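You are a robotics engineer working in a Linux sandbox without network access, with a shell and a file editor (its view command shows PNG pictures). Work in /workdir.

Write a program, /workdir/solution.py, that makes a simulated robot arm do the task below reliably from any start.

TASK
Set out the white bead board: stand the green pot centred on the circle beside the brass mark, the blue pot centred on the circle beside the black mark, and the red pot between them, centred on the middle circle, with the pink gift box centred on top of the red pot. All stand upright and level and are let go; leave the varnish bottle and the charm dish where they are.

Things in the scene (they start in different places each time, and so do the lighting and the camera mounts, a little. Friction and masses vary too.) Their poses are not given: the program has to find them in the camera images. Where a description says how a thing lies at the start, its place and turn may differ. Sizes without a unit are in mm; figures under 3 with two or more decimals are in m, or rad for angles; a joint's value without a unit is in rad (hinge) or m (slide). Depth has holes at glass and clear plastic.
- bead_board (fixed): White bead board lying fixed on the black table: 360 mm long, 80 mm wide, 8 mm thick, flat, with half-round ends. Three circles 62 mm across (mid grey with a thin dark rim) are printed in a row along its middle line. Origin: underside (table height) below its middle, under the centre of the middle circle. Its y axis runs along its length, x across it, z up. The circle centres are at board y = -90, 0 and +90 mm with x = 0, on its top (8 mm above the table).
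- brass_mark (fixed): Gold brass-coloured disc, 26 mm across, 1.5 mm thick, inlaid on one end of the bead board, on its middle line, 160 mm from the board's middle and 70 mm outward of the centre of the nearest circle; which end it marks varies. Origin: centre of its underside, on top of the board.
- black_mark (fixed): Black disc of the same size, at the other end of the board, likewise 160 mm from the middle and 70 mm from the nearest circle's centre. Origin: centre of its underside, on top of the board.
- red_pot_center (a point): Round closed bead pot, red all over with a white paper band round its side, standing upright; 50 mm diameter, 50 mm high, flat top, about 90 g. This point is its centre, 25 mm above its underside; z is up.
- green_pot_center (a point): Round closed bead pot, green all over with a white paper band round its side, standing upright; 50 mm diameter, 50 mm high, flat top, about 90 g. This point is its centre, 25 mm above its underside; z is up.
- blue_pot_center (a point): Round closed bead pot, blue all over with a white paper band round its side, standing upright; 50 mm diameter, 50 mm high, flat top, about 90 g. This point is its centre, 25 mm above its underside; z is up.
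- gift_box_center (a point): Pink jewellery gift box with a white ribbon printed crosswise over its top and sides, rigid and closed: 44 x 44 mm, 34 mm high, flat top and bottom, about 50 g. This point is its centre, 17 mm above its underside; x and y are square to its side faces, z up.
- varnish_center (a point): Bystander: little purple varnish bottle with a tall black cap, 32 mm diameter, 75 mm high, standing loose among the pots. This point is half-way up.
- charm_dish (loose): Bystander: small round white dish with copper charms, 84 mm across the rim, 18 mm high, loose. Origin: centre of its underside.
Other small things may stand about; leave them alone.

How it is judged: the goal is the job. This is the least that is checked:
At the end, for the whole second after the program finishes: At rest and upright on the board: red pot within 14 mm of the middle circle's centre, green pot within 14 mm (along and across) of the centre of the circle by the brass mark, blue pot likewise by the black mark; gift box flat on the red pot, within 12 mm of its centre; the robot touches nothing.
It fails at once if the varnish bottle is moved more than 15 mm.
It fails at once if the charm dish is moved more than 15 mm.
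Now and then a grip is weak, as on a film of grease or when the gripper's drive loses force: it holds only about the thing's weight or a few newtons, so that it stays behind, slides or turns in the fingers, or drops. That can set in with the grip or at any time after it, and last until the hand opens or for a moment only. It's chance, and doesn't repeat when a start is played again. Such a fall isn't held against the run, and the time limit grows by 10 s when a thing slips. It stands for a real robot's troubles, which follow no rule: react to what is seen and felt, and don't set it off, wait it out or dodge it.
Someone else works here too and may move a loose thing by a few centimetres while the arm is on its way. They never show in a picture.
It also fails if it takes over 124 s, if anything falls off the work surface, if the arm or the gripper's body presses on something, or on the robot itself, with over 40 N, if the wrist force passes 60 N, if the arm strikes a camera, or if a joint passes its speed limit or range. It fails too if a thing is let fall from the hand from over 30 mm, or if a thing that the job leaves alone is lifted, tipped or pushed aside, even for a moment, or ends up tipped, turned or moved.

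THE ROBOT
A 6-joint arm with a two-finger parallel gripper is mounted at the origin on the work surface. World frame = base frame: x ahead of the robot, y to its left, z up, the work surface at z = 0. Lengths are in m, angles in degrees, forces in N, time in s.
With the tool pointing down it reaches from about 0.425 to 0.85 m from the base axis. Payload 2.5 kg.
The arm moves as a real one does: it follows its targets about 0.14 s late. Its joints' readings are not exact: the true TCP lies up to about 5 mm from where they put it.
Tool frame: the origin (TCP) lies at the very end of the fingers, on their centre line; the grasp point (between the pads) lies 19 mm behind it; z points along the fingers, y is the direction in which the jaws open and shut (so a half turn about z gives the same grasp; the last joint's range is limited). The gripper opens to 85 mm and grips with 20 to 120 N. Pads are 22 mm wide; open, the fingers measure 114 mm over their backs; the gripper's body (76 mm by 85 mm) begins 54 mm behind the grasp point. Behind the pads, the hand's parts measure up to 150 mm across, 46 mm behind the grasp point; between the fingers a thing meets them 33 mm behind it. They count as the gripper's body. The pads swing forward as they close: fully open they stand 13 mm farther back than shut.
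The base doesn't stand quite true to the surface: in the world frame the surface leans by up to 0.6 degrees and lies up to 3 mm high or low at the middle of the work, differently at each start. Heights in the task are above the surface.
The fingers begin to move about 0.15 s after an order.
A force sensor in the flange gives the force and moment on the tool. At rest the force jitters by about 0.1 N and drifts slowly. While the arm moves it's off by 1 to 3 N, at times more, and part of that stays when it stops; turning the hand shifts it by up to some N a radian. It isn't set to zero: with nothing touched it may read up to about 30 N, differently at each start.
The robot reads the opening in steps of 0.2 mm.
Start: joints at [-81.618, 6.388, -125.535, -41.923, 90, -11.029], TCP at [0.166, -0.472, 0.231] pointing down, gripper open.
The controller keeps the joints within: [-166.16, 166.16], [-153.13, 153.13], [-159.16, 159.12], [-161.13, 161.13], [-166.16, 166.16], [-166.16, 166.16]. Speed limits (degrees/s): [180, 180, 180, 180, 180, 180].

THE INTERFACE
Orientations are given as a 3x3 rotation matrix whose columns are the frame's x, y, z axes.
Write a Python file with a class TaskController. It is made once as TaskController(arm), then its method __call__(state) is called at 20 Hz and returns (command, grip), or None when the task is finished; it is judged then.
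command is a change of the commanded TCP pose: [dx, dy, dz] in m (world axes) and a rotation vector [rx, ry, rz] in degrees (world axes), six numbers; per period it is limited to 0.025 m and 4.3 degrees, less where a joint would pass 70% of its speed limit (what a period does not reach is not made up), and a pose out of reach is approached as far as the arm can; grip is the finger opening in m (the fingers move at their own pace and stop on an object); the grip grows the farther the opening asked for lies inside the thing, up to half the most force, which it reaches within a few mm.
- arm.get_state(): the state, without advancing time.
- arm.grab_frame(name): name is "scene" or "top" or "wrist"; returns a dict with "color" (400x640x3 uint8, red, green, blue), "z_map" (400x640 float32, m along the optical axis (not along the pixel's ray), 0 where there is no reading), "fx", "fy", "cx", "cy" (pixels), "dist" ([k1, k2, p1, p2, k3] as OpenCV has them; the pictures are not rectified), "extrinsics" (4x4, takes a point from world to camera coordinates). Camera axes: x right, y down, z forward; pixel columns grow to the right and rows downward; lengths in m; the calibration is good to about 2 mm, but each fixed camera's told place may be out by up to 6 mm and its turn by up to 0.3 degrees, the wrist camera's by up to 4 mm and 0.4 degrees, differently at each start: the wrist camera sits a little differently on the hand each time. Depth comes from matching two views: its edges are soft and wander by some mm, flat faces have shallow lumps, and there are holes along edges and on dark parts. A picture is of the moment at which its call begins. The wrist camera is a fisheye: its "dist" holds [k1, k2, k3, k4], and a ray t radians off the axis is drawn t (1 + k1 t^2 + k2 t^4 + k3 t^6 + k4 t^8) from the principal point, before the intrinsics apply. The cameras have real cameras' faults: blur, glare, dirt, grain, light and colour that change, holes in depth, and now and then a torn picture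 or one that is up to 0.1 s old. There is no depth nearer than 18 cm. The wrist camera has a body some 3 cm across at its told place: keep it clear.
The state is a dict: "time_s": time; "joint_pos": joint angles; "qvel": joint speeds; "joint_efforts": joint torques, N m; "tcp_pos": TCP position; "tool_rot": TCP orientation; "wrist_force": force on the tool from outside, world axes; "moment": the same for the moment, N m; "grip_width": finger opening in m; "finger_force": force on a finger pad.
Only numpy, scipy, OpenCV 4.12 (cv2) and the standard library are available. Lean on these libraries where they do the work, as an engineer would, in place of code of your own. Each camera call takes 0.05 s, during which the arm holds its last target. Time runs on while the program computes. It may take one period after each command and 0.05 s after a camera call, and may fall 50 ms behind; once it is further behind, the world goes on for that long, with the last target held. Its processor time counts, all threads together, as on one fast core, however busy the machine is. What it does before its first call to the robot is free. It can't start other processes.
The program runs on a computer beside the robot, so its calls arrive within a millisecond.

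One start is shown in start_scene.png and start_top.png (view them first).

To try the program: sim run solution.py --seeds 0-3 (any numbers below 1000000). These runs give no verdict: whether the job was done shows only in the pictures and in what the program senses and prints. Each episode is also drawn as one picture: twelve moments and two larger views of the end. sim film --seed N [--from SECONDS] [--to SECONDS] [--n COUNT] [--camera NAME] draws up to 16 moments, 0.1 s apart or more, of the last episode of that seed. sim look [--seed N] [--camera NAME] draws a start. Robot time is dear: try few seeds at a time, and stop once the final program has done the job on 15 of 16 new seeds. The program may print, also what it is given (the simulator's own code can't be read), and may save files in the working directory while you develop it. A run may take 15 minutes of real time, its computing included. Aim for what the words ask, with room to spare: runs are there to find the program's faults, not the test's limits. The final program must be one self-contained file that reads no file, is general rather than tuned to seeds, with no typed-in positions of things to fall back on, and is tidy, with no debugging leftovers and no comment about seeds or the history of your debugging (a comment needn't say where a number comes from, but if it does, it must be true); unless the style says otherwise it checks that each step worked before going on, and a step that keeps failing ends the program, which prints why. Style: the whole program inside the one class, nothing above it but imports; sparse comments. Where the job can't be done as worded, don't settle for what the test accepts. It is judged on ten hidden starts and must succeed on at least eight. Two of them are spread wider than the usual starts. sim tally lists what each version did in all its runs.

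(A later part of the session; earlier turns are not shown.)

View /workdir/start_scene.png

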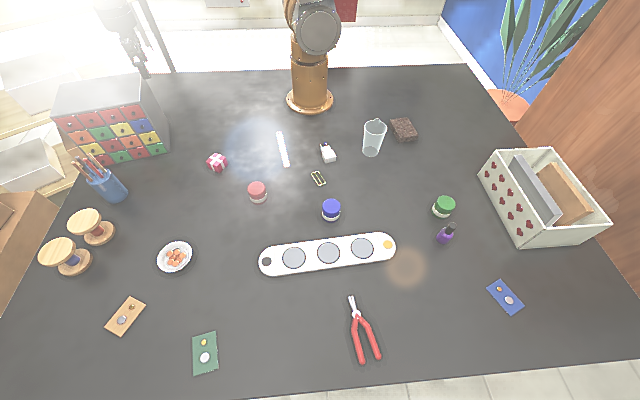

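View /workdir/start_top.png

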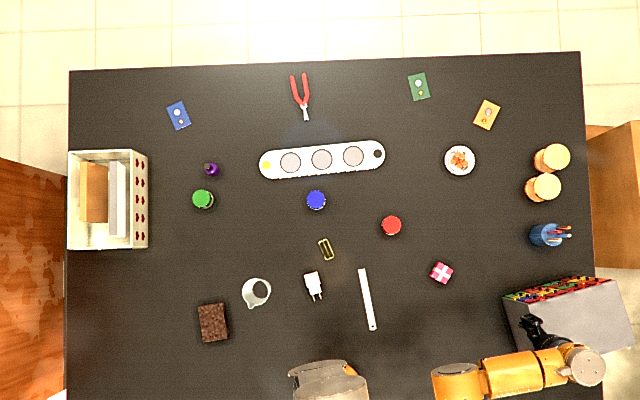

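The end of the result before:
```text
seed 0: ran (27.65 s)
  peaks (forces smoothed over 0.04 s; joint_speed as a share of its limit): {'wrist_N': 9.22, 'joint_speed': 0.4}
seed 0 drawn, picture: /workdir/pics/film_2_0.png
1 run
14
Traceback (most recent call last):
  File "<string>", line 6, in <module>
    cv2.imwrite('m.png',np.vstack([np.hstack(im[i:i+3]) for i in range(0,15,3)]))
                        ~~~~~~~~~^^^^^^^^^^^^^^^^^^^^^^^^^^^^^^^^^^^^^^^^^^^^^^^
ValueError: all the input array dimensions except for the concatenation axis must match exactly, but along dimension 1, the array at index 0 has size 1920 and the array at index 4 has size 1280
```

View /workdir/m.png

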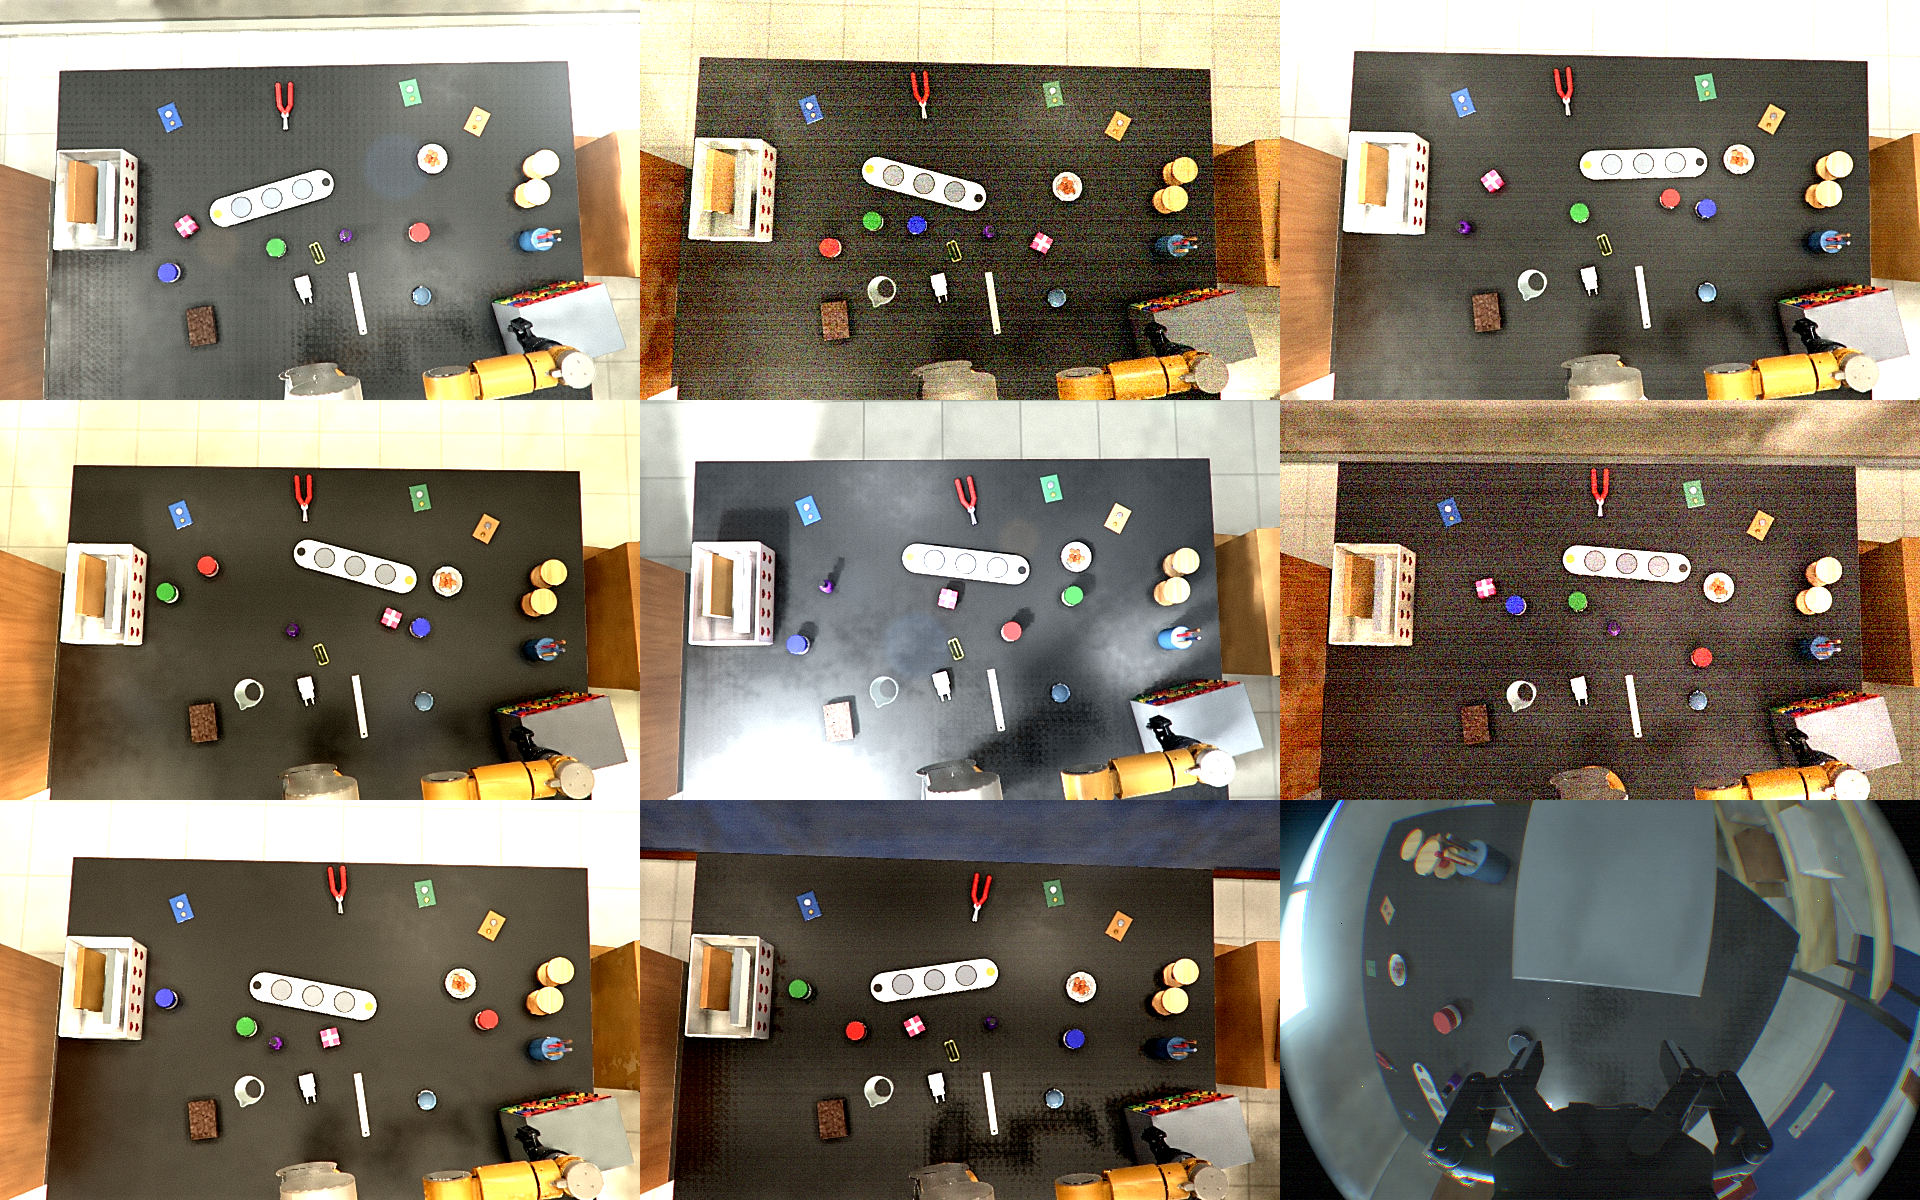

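```bash
cd /workdir; python3 -c "
import pickle,cv2,numpy as np
np.set_printoptions(precision=1,suppress=True,linewidth=200)
log,fr=pickle.load(open('data/probe.pkl','rb'))
im=[f['color'][...,::-1] for s,f in fr];z=fr[7][1]['z_map'];im.append(cv2.applyColorMap(np.clip((z-.17)/.13*255,0,255).astype('u1'),2))
cv2.imwrite('m.png',np.vstack([np.hstack(im[i:i+3]) for i in range(0,15,3)]))
for i,(s,p,g) in enumerate(log):
  if i%10==0 or (g<.08 and (len(log)-30>i>len(log)-70 or log[i-20][2]>.08)): print(round(s['time_s'],2),p*1e3,(s['tcp_pos']-p)*1e3,s['tool_rot'][:2,2]*57.3,s['wrist_force'],round(s['grip_width']*1e3,1),round(s['finger_force'],1),g,s['joint_pos'][[0,2,5]])
"
```

View /workdir/m.png

```text
0.0 [ 165.5 -467.   227.4] [ 0.   0.  -2.7] [-0.1  0.9] [ 2.9  5.1 -8.6] 85.3 0.0 0.085 [ -81.6 -125.9  -11. ]
0.55 [ 167.  -465.8  304.4] [-0.9 -4.7 -4.7] [ 0.1 -0.6] [ 2.6  5.6 -8.5] 85.0 0.0 0.085 [ -81.6 -118.5  -11.1]
1.05 [ 212.3 -429.6  297. ] [-21.3 -21.5   9.3] [ 0.2 -0.8] [ 1.7  4.9 -8.8] 85.0 0.0 0.085 [ -78.3 -119.2  -13.1]
1.55 [ 298.5 -360.8  282.9] [-32.3 -30.7  11.9] [ 0.4 -0.8] [ 0.2  5.7 -8.7] 85.0 0.0 0.085 [ -67.5 -123.5  -18.1]
2.05 [ 395.3 -283.6  267.1] [-33.5 -30.5  12.1] [ 0.7 -0.6] [-0.1  4.3 -8.9] 85.0 0.0 0.085 [ -52.6 -124.7  -23.4]
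2.55 [ 472.4 -222.   254.5] [-23.5 -22.3  10.2] [ 0.8 -0.3] [-2.8  3.1 -8.9] 85.0 0.0 0.085 [ -39.5 -121.   -28.8]
3.05 [ 500. -200.  250.] [-2.5 -6.7  6.9] [ 0.9 -0.2] [-2.7  2.1 -8.7] 85.0 0.0 0.085 [ -32.9 -117.   -32.3]
3.55 [ 500.3 -199.2  249.6] [ 0.3 -5.5  7.1] [ 0.9 -0.2] [-3.8  2.1 -8.6] 85.0 0.0 0.085 [ -32.6 -116.6  -32.6]
4.1 [ 527.3 -127.2  217.4] [-11.7 -38.9  22.4] [ 1.  -0.1] [-3.4  0.9 -8.6] 85.0 0.0 0.085 [ -28.2 -118.2  -28.2]
4.6 [565.7 -24.7 171.4] [-12.1 -35.9  19.8] [ 0.8 -0. ] [-2.8  2.8 -8.9] 85.0 0.0 0.085 [ -16.2 -119.   -16.3]
5.1 [575.2   0.6 160. ] [ 0.2 -5.   6.5] [ 0.9 -0.2] [-3.8  2.2 -9. ] 85.0 0.0 0.085 [ -10.  -116.8  -10. ]
5.65 [576.4   0.6 159.1] [-0.4 -4.6  7.6] [ 0.9 -0.2] [-4.2  2.1 -8.4] 85.0 0.0 0.085 [ -10.  -116.7  -10. ]
6.15 [587.2   0.6 150.4] [-4.1 -4.9 10.4] [ 0.9 -0.1] [-4.   1.8 -8.1] 85.0 0.0 0.085 [  -9.9 -115.5  -20.6]
6.65 [603.6   0.6 137.3] [-5.5 -4.9 11.2] [0.8 0.3] [-3.7 -1.2 -8.9] 85.0 0.0 0.085 [  -9.8 -112.7  -43. ]
7.15 [618.6   0.6 125.3] [-3.8 -5.  10.3] [0.7 0.6] [-3.6 -3.1 -7.7] 85.0 0.0 0.085 [  -9.6 -109.4  -67.1]
7.65 [625.2   0.6 120. ] [ 0.1 -5.   7.3] [0.5 0.7] [-2.9 -4.8 -8.7] 85.0 0.0 0.085 [  -9.5 -107.2  -82.4]
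8.15 [625.2   0.6 120. ] [ 0.6 -4.6  6.4] [0.4 0.8] [-2.5 -4.3 -8.5] 85.0 0.0 0.085 [  -9.5 -107.   -84. ]
8.8 [603.2   7.1 118.7] [12.6 -8.   7. ] [0.4 0.8] [-1.8 -4.1 -9.2] 85.0 0.0 0.085 [  -9.4 -109.2  -79.3]
9.3 [553.   21.9 115.7] [ 20.7 -10.    8.1] [0.8 0.7] [-3.7 -3.1 -9.5] 85.0 0.0 0.085 [  -8.7 -118.5  -59.8]
9.8 [498.1  38.1 112.4] [20.4 -9.8  8.8] [1.  0.3] [-3.6  0.1 -8.4] 85.0 0.0 0.085 [  -7.7 -129.9  -33.9]
10.3 [462.   48.8 110.2] [11.5 -7.1  8.6] [ 1.1 -0. ] [-3.2  1.5 -8.2] 85.0 0.0 0.085 [  -6.6 -138.7  -12.7]
10.8 [458.1  49.9 110. ] [ 1.4 -4.6  7.4] [ 1.  -0.2] [-3.2  2.3 -8.6] 85.0 0.0 0.085 [  -6.3 -141.3   -6.3]
11.35 [458.1  49.9  73. ] [ 2.3 -4.7 34.9] [ 1.3 -0.2] [-4.1  2.6 -7.5] 85.0 0.0 0.085 [  -6.3 -141.5   -6.3]
11.85 [458.1  49.9  60. ] [ 0.8 -4.6  7.1] [ 1.  -0.2] [-3.3  2.3 -8.8] 85.0 0.0 0.085 [  -6.3 -141.6   -6.3]
12.4 [458.1  49.9 112.4] [  0.5  -4.7 -26.4] [ 0.8 -0.2] [ -4.2   3.1 -10.8] 85.0 0.0 0.085 [  -6.3 -141.7   -6.3]
12.9 [449.2   6.8 120. ] [ 5.7 23.5  5.4] [ 0.7 -0.2] [-3.7  3.1 -9.6] 85.0 0.0 0.085 [  -8.3 -141.9  -10.8]
13.4 [ 424.6 -111.8  120. ] [ 9.6 40.4  5.5] [0.7 0.1] [-4.   1.4 -9.2] 85.0 0.0 0.085 [ -22.1 -144.9  -40.1]
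13.9 [ 405.5 -204.1  120. ] [ 5.3 19.7  6.7] [0.8 0.3] [-5.4 -1.9 -8.7] 85.0 0.0 0.085 [ -36.8 -142.8  -72.1]
14.4 [ 404.1 -211.   120. ] [ 0.6 -4.1  6.6] [0.8 0.4] [-3.9 -1.5 -9. ] 85.0 0.0 0.085 [ -40.5 -141.2  -80.6]
14.95 [ 404.1 -211.    67.6] [ 2.3 -5.8 39.8] [1.  0.3] [-4.8 -1.9 -8.1] 85.0 0.0 0.085 [ -40.5 -141.5  -80.6]
15.45 [ 404.1 -211.    60. ] [ 1.1 -5.   7. ] [0.9 0.4] [-4.1 -1.4 -9.1] 85.0 0.0 0.085 [ -40.6 -141.8  -80.6]
16.0 [ 404.1 -211.    29.2] [ 0.5 -4.5 24.6] [0.8 0.5] [-4.2 -1.6 -7.5] 85.0 0.0 0.085 [ -40.6 -141.6  -80.6]
16.5 [ 404.1 -211.    14. ] [ 0.4 -4.5  6.6] [0.8 0.5] [-3.7 -1.2 -9. ] 85.0 0.0 0.085 [ -40.6 -140.3  -80.6]
16.8 [ 404.1 -211.    14. ] [ 0.8 -4.7  7. ] [0.9 0.4] [-3.8 -1.2 -8.8] 85.0 0.0 0.03 [ -40.6 -140.3  -80.7]
16.9 [ 404.1 -211.    14. ] [ 0.8 -4.7  7. ] [0.9 0.5] [-3.7 -1.1 -9. ] 85.0 0.0 0.03 [ -40.6 -140.3  -80.7]
16.95 [ 404.1 -211.    14. ] [ 0.8 -4.7  7. ] [0.9 0.4] [-3.8 -1.4 -9. ] 85.0 0.0 0.03 [ -40.6 -140.3  -80.7]
17.0 [ 404.1 -211.    14. ] [ 0.7 -4.7  6.9] [0.9 0.5] [-3.8 -1.5 -8.9] 85.0 0.0 0.03 [ -40.6 -140.3  -80.7]
17.05 [ 404.1 -211.    14. ] [ 0.7 -4.6  6.8] [0.8 0.5] [-3.8 -1.4 -8.7] 79.5 0.0 0.03 [ -40.6 -140.3  -80.7]
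17.1 [ 404.1 -211.    14. ] [ 0.7 -4.6  6.7] [0.8 0.5] [-3.6 -1.  -8.6] 72.8 0.0 0.03 [ -40.6 -140.3  -80.7]
17.15 [ 404.1 -211.    14. ] [ 0.7 -4.6  6.7] [0.8 0.5] [-4.2 -1.5 -8.7] 65.8 0.0 0.03 [ -40.6 -140.3  -80.7]
17.2 [ 404.1 -211.    14. ] [ 0.6 -4.6  6.7] [0.8 0.5] [-3.8 -1.5 -8.5] 58.6 0.0 0.03 [ -40.6 -140.3  -80.7]
17.25 [ 404.1 -211.    14. ] [ 0.6 -4.5  6.7] [0.8 0.5] [-4.1 -0.6 -8.6] 51.1 0.0 0.03 [ -40.6 -140.3  -80.7]
17.3 [ 404.1 -211.    14. ] [ 1.1 -4.9  7.1] [0.9 0.4] [-3.7 -1.9 -9.6] 48.3 61.8 0.03 [ -40.5 -140.3  -80.7]
17.35 [ 404.1 -211.    14. ] [ 1.1 -4.9  7.1] [0.9 0.4] [-3.8 -1.3 -8.5] 48.3 61.6 0.03 [ -40.6 -140.3  -80.7]
17.4 [ 404.1 -211.    14. ] [ 1.1 -4.9  7.1] [0.9 0.4] [-4.5 -1.6 -6.4] 48.3 61.6 0.03 [ -40.5 -140.3  -80.7]
17.45 [ 404.1 -211.    14. ] [ 1.1 -4.9  7.1] [0.9 0.4] [-4.4 -1.4 -5.6] 48.3 61.6 0.03 [ -40.6 -140.3  -80.7]
17.5 [ 404.1 -211.    14. ] [ 1.1 -4.9  7.1] [0.9 0.4] [-4.5 -1.7 -5.9] 48.3 61.6 0.03 [ -40.6 -140.3  -80.7]
17.55 [ 404.1 -211.    14. ] [ 1.1 -4.9  7.1] [0.9 0.4] [-4.1 -1.6 -6.3] 48.3 61.6 0.03 [ -40.6 -140.3  -80.7]
17.6 [ 404.1 -211.    14. ] [ 1.1 -4.9  7.1] [0.9 0.4] [-4.4 -1.9 -6.5] 48.3 61.6 0.03 [ -40.6 -140.3  -80.7]
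17.65 [ 404.1 -211.    14. ] [ 1.1 -4.9  7.1] [0.9 0.4] [-4.4 -1.8 -6.6] 48.3 61.6 0.03 [ -40.5 -140.3  -80.7]
17.7 [ 404.1 -211.    14. ] [ 1.1 -4.9  7.1] [0.9 0.4] [-4.3 -1.6 -6.4] 48.3 61.6 0.03 [ -40.6 -140.3  -80.7]
17.75 [ 404.1 -211.    14. ] [ 1.1 -4.9  7.1] [0.9 0.4] [-4.4 -1.6 -6.5] 48.3 61.6 0.03 [ -40.5 -140.3  -80.7]
17.8 [ 404.1 -211.    14. ] [ 1.1 -4.9  7.1] [0.9 0.4] [-4.4 -1.2 -6.3] 48.3 61.6 0.03 [ -40.6 -140.3  -80.7]
18.05 [ 404.1 -211.    14. ] [ 1.1 -4.9  7.1] [0.9 0.4] [-4.3 -1.6 -6.3] 48.3 61.6 0.03 [ -40.6 -140.3  -80.7]
18.6 [ 404.1 -211.    50. ] [ 1.  -4.9 -4. ] [0.9 0.4] [ -5.1  -1.  -10.4] 48.3 61.9 0.03 [ -40.5 -141.3  -80.7]
19.1 [ 404.1 -211.    50. ] [ 0.4 -4.4  6.1] [0.8 0.5] [ -3.3  -1.9 -10.3] 48.3 61.9 0.03 [ -40.6 -141.7  -80.7]
19.65 [ 432.  -184.3   50. ] [-14.7 -18.9   6.5] [0.8 0.5] [-4.7 -1.5 -9.6] 48.3 61.9 0.03 [ -38.3 -140.6  -80.4]
20.15 [ 496.3 -122.7   50. ] [-24.  -28.4   7.5] [0.8 0.6] [-3.7 -4.3 -9.3] 48.3 61.9 0.03 [ -29.3 -134.4  -79.9]
20.65 [567.9 -54.2  50. ] [-24.2 -27.5   6.9] [0.6 0.7] [ -3.1  -4.3 -10.2] 48.3 61.9 0.03 [ -18.9 -123.5  -80.7]
21.15 [617.6  -6.6  50. ] [-14.1 -16.6   6.1] [0.4 0.8] [-2.3 -4.1 -9.6] 48.3 61.9 0.03 [ -11.7 -112.1  -82.8]
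21.65 [625.2   0.6  50. ] [ 0.1 -4.8  6.4] [0.4 0.8] [ -2.5  -4.4 -10.5] 48.3 61.9 0.03 [  -9.5 -107.4  -84. ]
22.2 [625.2   0.6  41.3] [ 0.4 -4.5 13.7] [0.3 0.9] [ -2.8  -4.3 -10.2] 48.3 61.9 0.03 [  -9.5 -107.3  -84. ]
22.7 [625.2   0.6  35. ] [ 0.8 -4.6  6.7] [0.4 0.8] [ -2.4  -4.6 -10.1] 48.3 61.9 0.03 [  -9.5 -107.1  -84. ]
22.9 [625.2   0.6  35. ] [ 0.8 -4.6  6.7] [0.4 0.9] [ -2.4  -4.5 -10. ] 48.3 61.9 0.03 [  -9.5 -107.1  -84. ]
22.95 [625.2   0.6  34.3] [ 0.7 -4.5  7.4] [0.4 0.9] [ -2.5  -4.5 -10. ] 48.3 61.9 0.03 [  -9.5 -107.1  -84. ]
23.0 [625.2   0.6  33.6] [ 0.7 -4.5  8.1] [0.4 0.9] [-2.5 -4.7 -9.9] 48.3 61.9 0.03 [  -9.5 -107.1  -84. ]
23.05 [625.2   0.6  32.9] [ 0.8 -4.6  8.9] [0.5 0.9] [-2.9 -4.9 -9.4] 48.3 61.9 0.03 [  -9.5 -107.1  -84. ]
23.1 [625.2   0.6  32.2] [ 1.  -4.6  9.5] [0.5 0.9] [-2.4 -4.6 -9.5] 48.3 61.9 0.03 [  -9.5 -107.   -84. ]
23.15 [625.2   0.6  31.5] [ 0.9 -4.6  9.5] [0.5 0.9] [ -2.4  -4.3 -10.2] 48.3 61.9 0.03 [  -9.5 -107.   -84. ]
23.2 [625.2   0.6  30.8] [ 0.7 -4.5  9.3] [0.4 0.9] [-3.6 -4.  -9.9] 48.3 61.9 0.03 [  -9.5 -107.   -84. ]
23.25 [625.2   0.6  30.1] [ 0.6 -4.5  9.1] [0.4 0.9] [-2.8 -4.4 -9.6] 48.3 61.9 0.03 [  -9.5 -107.   -84. ]
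23.3 [625.2   0.6  29.4] [ 0.6 -4.5  9.1] [0.4 0.9] [-2.5 -4.2 -9.6] 48.3 61.9 0.03 [  -9.5 -107.   -84. ]
23.35 [625.2   0.6  28.7] [ 0.6 -4.5  9.1] [0.4 0.9] [-2.3 -4.2 -9.8] 48.3 61.9 0.03 [  -9.5 -107.   -84. ]
23.4 [625.2   0.6  28. ] [ 0.7 -4.5  9.1] [0.4 0.9] [-2.5 -4.5 -9.6] 48.3 61.9 0.03 [  -9.5 -107.   -84. ]
23.45 [625.2   0.6  27.3] [ 0.7 -4.5  9.1] [0.4 0.9] [-2.9 -4.4 -9.6] 48.3 61.9 0.03 [  -9.5 -106.9  -84. ]
23.5 [625.2   0.6  26.6] [ 0.7 -4.5  9.1] [0.4 0.9] [-2.5 -4.1 -9.8] 48.3 61.9 0.03 [  -9.5 -106.9  -84. ]
23.55 [625.2   0.6  25.9] [ 0.7 -4.5  9.1] [0.4 0.9] [-2.2 -4.5 -9.4] 48.3 61.9 0.03 [  -9.5 -106.9  -84. ]
23.6 [625.2   0.6  25.2] [ 0.7 -4.5  9.1] [0.4 0.9] [-2.  -4.8 -9.9] 48.3 61.9 0.03 [  -9.5 -106.9  -84. ]
23.65 [625.2   0.6  24.5] [ 0.7 -4.5  9.1] [0.4 0.9] [-3.  -5.4 -9.7] 48.3 61.9 0.03 [  -9.5 -106.9  -84. ]
23.7 [625.2   0.6  23.8] [ 0.7 -4.5  9.1] [0.4 0.9] [-3.1 -4.9 -9.1] 48.3 61.9 0.03 [  -9.5 -106.8  -84. ]
23.75 [625.2   0.6  23.1] [ 0.7 -4.5  9.1] [0.4 0.9] [-3.1 -4.4 -9.8] 48.3 61.9 0.03 [  -9.5 -106.8  -84. ]
23.8 [625.2   0.6  22.4] [ 0.7 -4.6  9.1] [0.4 0.9] [-2.3 -4.5 -9.8] 48.3 61.9 0.03 [  -9.5 -106.8  -84. ]
23.85 [625.2   0.6  22.4] [ 0.8 -4.6  8.5] [0.5 0.9] [-4.9 -4.3 -4.5] 48.3 62.6 0.03 [  -9.5 -106.8  -84. ]
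23.9 [625.2   0.6  22.4] [ 1.3 -4.6  8.5] [0.5 0.8] [-4.3 -4.2 -4.3] 48.3 62.2 0.03 [  -9.5 -106.7  -84. ]
23.95 [625.2   0.6  22.4] [ 1.8 -4.7  8.5] [0.6 0.8] [-5.1 -4.  -2. ] 48.3 62.6 0.03 [  -9.5 -106.7  -84. ]
24.0 [625.2   0.6  22.4] [ 2.  -4.7  8.5] [0.7 0.8] [-6.4 -4.2 -0.9] 48.3 62.7 0.03 [  -9.5 -106.7  -84. ]
24.05 [625.2   0.6  22.4] [ 2.  -4.7  8.5] [0.7 0.8] [-5.9 -3.9 -1. ] 48.3 62.7 0.03 [  -9.5 -106.7  -84. ]
24.1 [625.2   0.6  22.4] [ 2.1 -4.7  8.5] [0.7 0.8] [-5.9 -4.2 -0.8] 48.3 62.7 0.03 [  -9.5 -106.7  -84. ]
24.15 [625.2   0.6  22.4] [ 2.1 -4.7  8.5] [0.7 0.8] [-5.8 -4.2 -0.6] 48.3 62.7 0.03 [  -9.5 -106.7  -84. ]
24.2 [625.2   0.6  22.4] [ 2.1 -4.7  8.5] [0.7 0.8] [-5.8 -4.1 -0.7] 48.3 62.7 0.03 [  -9.5 -106.7  -84. ]
24.25 [625.2   0.6  22.4] [ 2.1 -4.7  8.5] [0.7 0.8] [-5.9 -4.  -0.7] 48.3 62.7 0.03 [  -9.5 -106.7  -84. ]
24.3 [625.2   0.6  22.4] [ 2.1 -4.7  8.5] [0.7 0.8] [-5.8 -4.2 -0.8] 48.3 62.7 0.03 [  -9.5 -106.7  -84. ]
24.35 [625.2   0.6  22.4] [ 2.1 -4.7  8.5] [0.7 0.8] [-5.8 -4.  -1. ] 48.3 62.7 0.075 [  -9.5 -106.7  -84. ]
24.4 [625.2   0.6  22.4] [ 2.1 -4.7  8.5] [0.7 0.8] [-6.  -4.2 -0.9] 48.3 62.7 0.075 [  -9.5 -106.7  -84. ]
24.45 [625.2   0.6  22.4] [ 2.1 -4.7  8.5] [0.7 0.8] [-5.8 -4.2 -1. ] 48.3 62.7 0.075 [  -9.5 -106.7  -84. ]
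24.5 [625.2   0.6  22.4] [ 2.1 -4.7  8.5] [0.7 0.8] [-6.  -4.3 -0.9] 48.3 62.7 0.075 [  -9.5 -106.7  -84. ]
24.55 [625.2   0.6  22.4] [ 1.4 -4.7  7.4] [0.5 0.8] [-2.2 -4.2 -8.9] 54.1 0.0 0.075 [  -9.5 -106.7  -84. ]
24.6 [625.2   0.6  22.4] [ 1.  -4.6  6.9] [0.5 0.9] [-2.4 -4.1 -8.9] 61.5 0.0 0.075 [  -9.5 -106.7  -84. ]
24.65 [625.2   0.6  22.4] [ 1.4 -4.6  7.2] [0.5 0.8] [-2.9 -4.3 -7.9] 68.5 0.0 0.075 [  -9.5 -106.7  -84. ]
24.7 [625.2   0.6  22.4] [ 1.3 -4.7  7.1] [0.5 0.8] [-2.9 -4.3 -8.6] 74.5 0.0 0.075 [  -9.5 -106.7  -84. ]
24.75 [625.2   0.6  22.4] [ 1.1 -4.6  6.9] [0.5 0.9] [-3.4 -4.4 -8.8] 75.0 0.0 0.075 [  -9.5 -106.7  -84. ]
24.8 [625.2   0.6  22.4] [ 1.3 -4.6  7.1] [0.5 0.8] [-2.8 -3.7 -8.3] 75.0 0.0 0.075 [  -9.5 -106.7  -84. ]
25.2 [625.2   0.6  33.9] [ 1.  -4.6 -4.7] [0.5 0.9] [-2.5 -4.7 -8.5] 75.0 0.0 0.075 [  -9.5 -106.7  -84. ]
25.7 [625.2   0.6 118.6] [  0.4  -4.5 -17. ] [0.4 0.9] [-3.6 -5.2 -8. ] 75.0 0.0 0.075 [  -9.5 -107.5  -84. ]
26.2 [625.2   0.6 120. ] [ 0.1 -4.5  5.7] [0.3 0.9] [-2.8 -5.  -9.1] 75.0 0.0 0.075 [  -9.5 -107.   -84. ]
```

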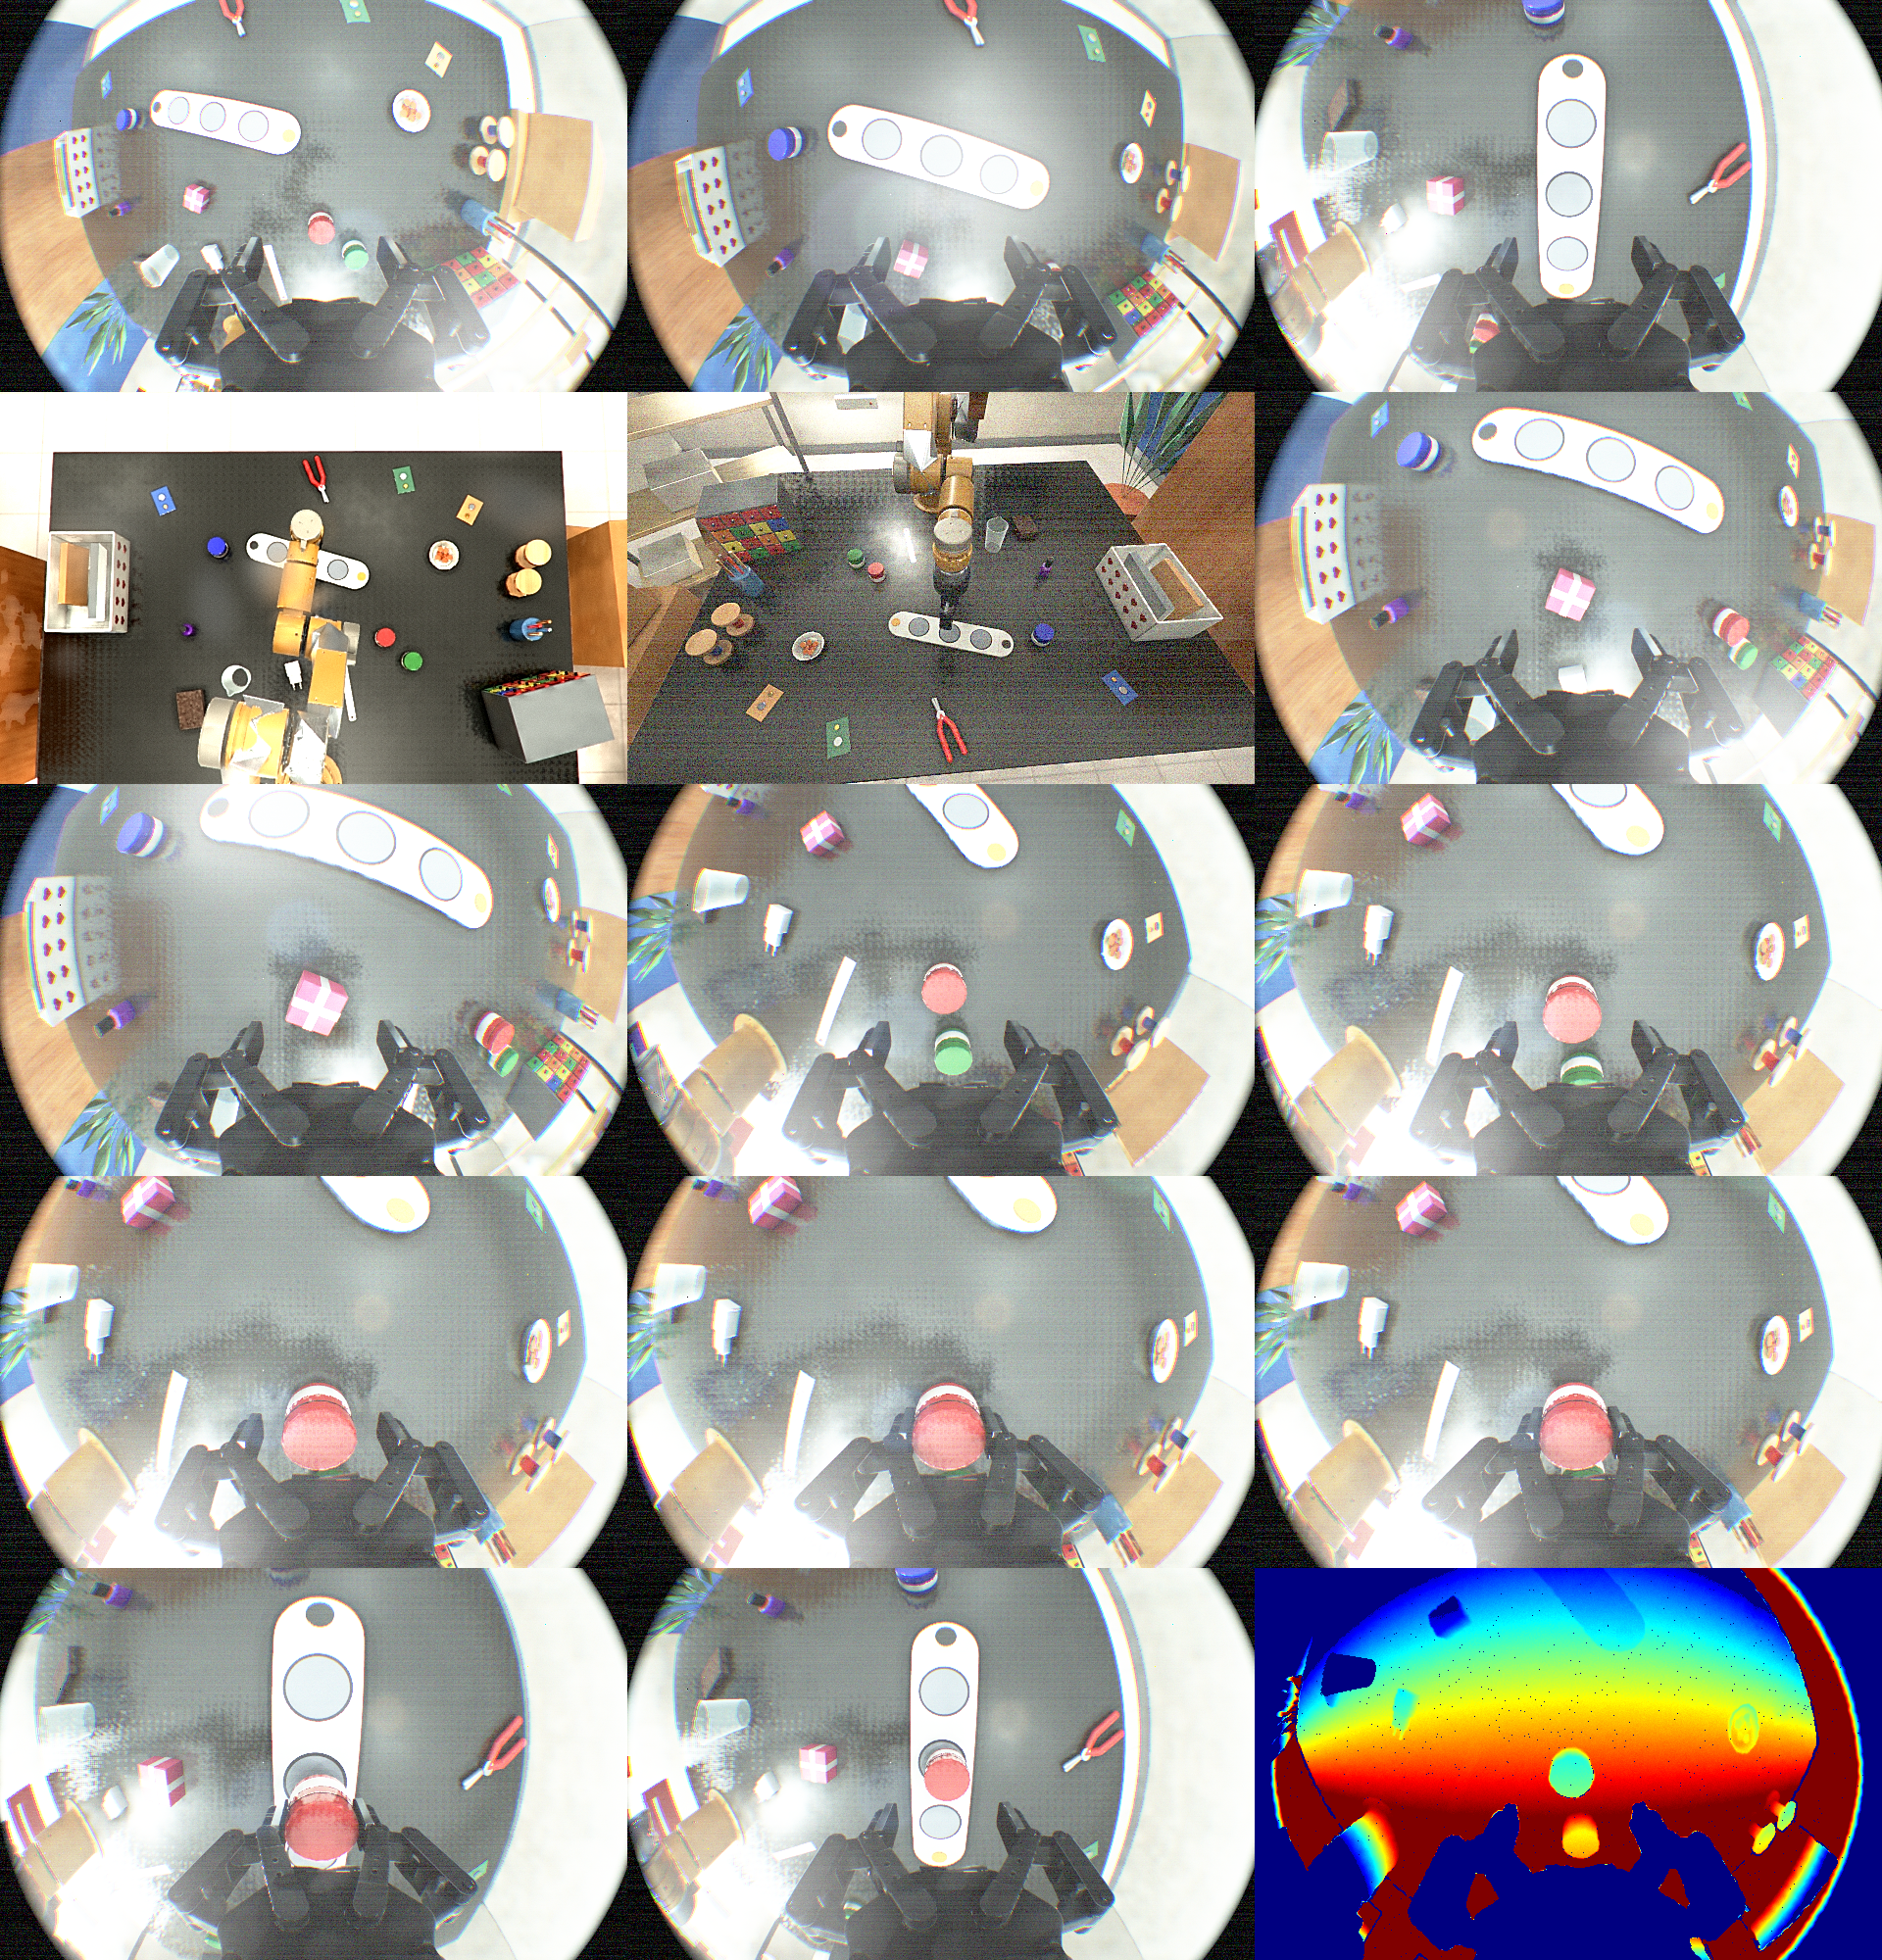

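```bash
cd /workdir; cat > z.py <<'E'
import pickle,cv2,numpy as np
log,fr=pickle.load(open('data/probe.pkl','rb'))
def cloud(f):
    z=f['z_map'];v,u=np.mgrid[:400,:640];x=(u-f['cx'])/f['fx'];y=(v-f['cy'])/f['fy']
    r=np.hypot(x,y);t=r*(1+.0129*r*r+.0057*r**4);k=np.tan(np.minimum(t,1.5))/r;x=x*k;y=y*k
    T=np.linalg.inv(f['extrinsics']);return np.dstack([x*z,y*z,z])@T[:3,:3].T+T[:3,3]
A=[];B=[];C=[]
for i,u,v in((1,162,146),(5,170,60),(5,322,206),(7,323,210),(7,332,270),(13,325,212)):
    f=fr[i][1];P=cloud(f);s=np.s_[v-38:v+38,u-38:u+38]
    A.append(cv2.resize(f['color'][s][...,::-1],None,fx=4,fy=4,interpolation=cv2.INTER_CUBIC))
    h=cv2.applyColorMap(np.clip((P[s][...,2]+.005)/.07*255,0,255).astype('u1'),2);h[f['z_map'][s]==0]=0
    B.append(cv2.resize(h,None,fx=4,fy=4,interpolation=0))
    p=P[s].reshape(-1,3);c=f['color'][s].reshape(-1,3)[:,::-1];o=P[v,u];im=np.zeros((608,304,3),'u1')
    d=np.linalg.inv(f['extrinsics'])[:2,3]-o[:2];d/=np.linalg.norm(d)
    for q,k in zip(p,c):
        a=(q-o)[:2]@d;b=(q-o)[:2]@[-d[1],d[0]]
        if q[2]>.014:cv2.circle(im,(int(152+a*4000),int(152+b*4000)),1,k.tolist(),-1)
        if abs(b)<.012:cv2.circle(im,(int(152+a*4000),int(580-q[2]*4000)),1,k.tolist(),-1)
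    C.append(im)
    print(np.median(P[v-45:v-40,u-30:u+30,2]),P[v-3:v+3,u-3:u+3,2].mean())
cv2.imwrite('m.png',np.vstack([np.hstack(x) for x in(A,B,C)]))
E
python3 z.py
```

View /workdir/m.png

```text
0.010962902609559871 0.059045250760235896
/workdir/z.py:14: RuntimeWarning: invalid value encountered in divide
  d=np.linalg.inv(f['extrinsics'])[:2,3]-o[:2];d/=np.linalg.norm(d)
Traceback (most recent call last):
  File "/workdir/z.py", line 17, in <module>
    if q[2]>.014:cv2.circle(im,(int(152+a*4000),int(152+b*4000)),1,k.tolist(),-1)
                                ~~~^^^^^^^^^^^^
ValueError: cannot convert float NaN to integer
```

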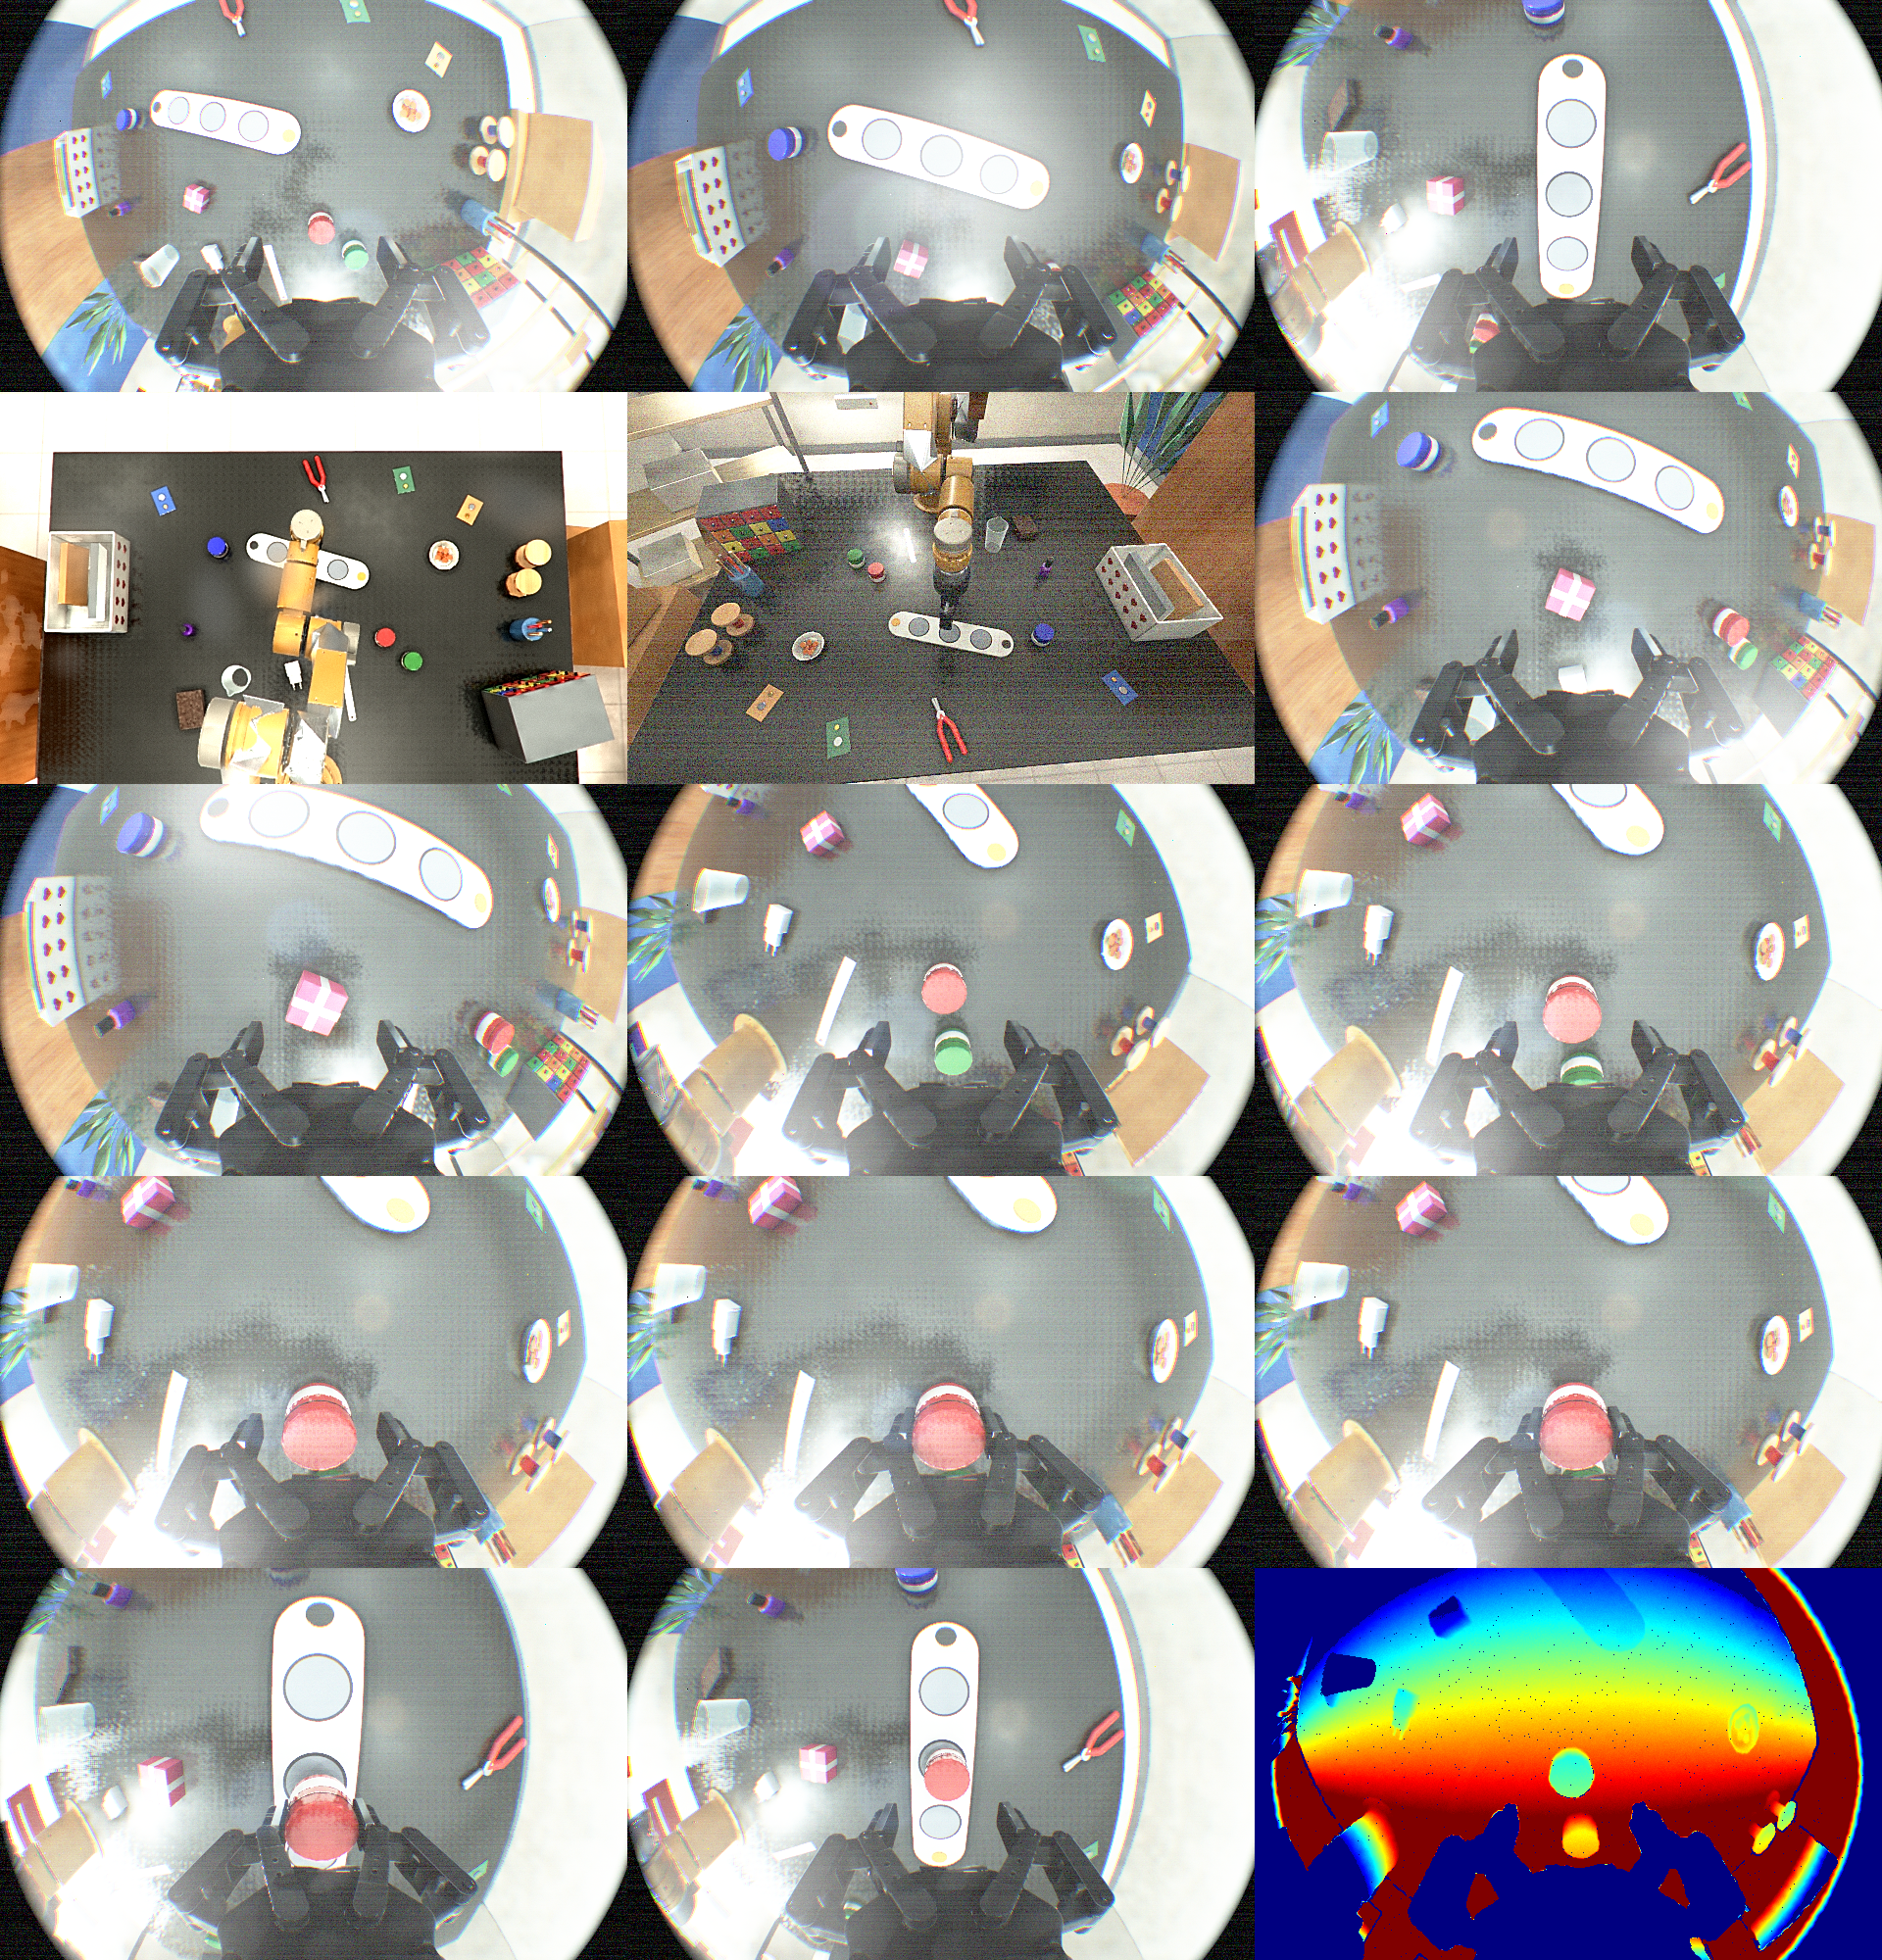

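```bash
cd /workdir; rm m.png; sed -i 's/d\/=np.linalg.norm(d)/d\/=np.linalg.norm(d)+1e-9/' z.py; python3 z.py
```

View /workdir/m.png

```text
0.010962902609559871 0.059045250760235896
0.2604913654358986 0.2604913654358986
0.007245964130502325 0.0411117129520853
0.005704160679588122 0.05531035285959571
0.053727741068668206 0.054497024227954056
0.015295119033430837 0.06490951319277168
```

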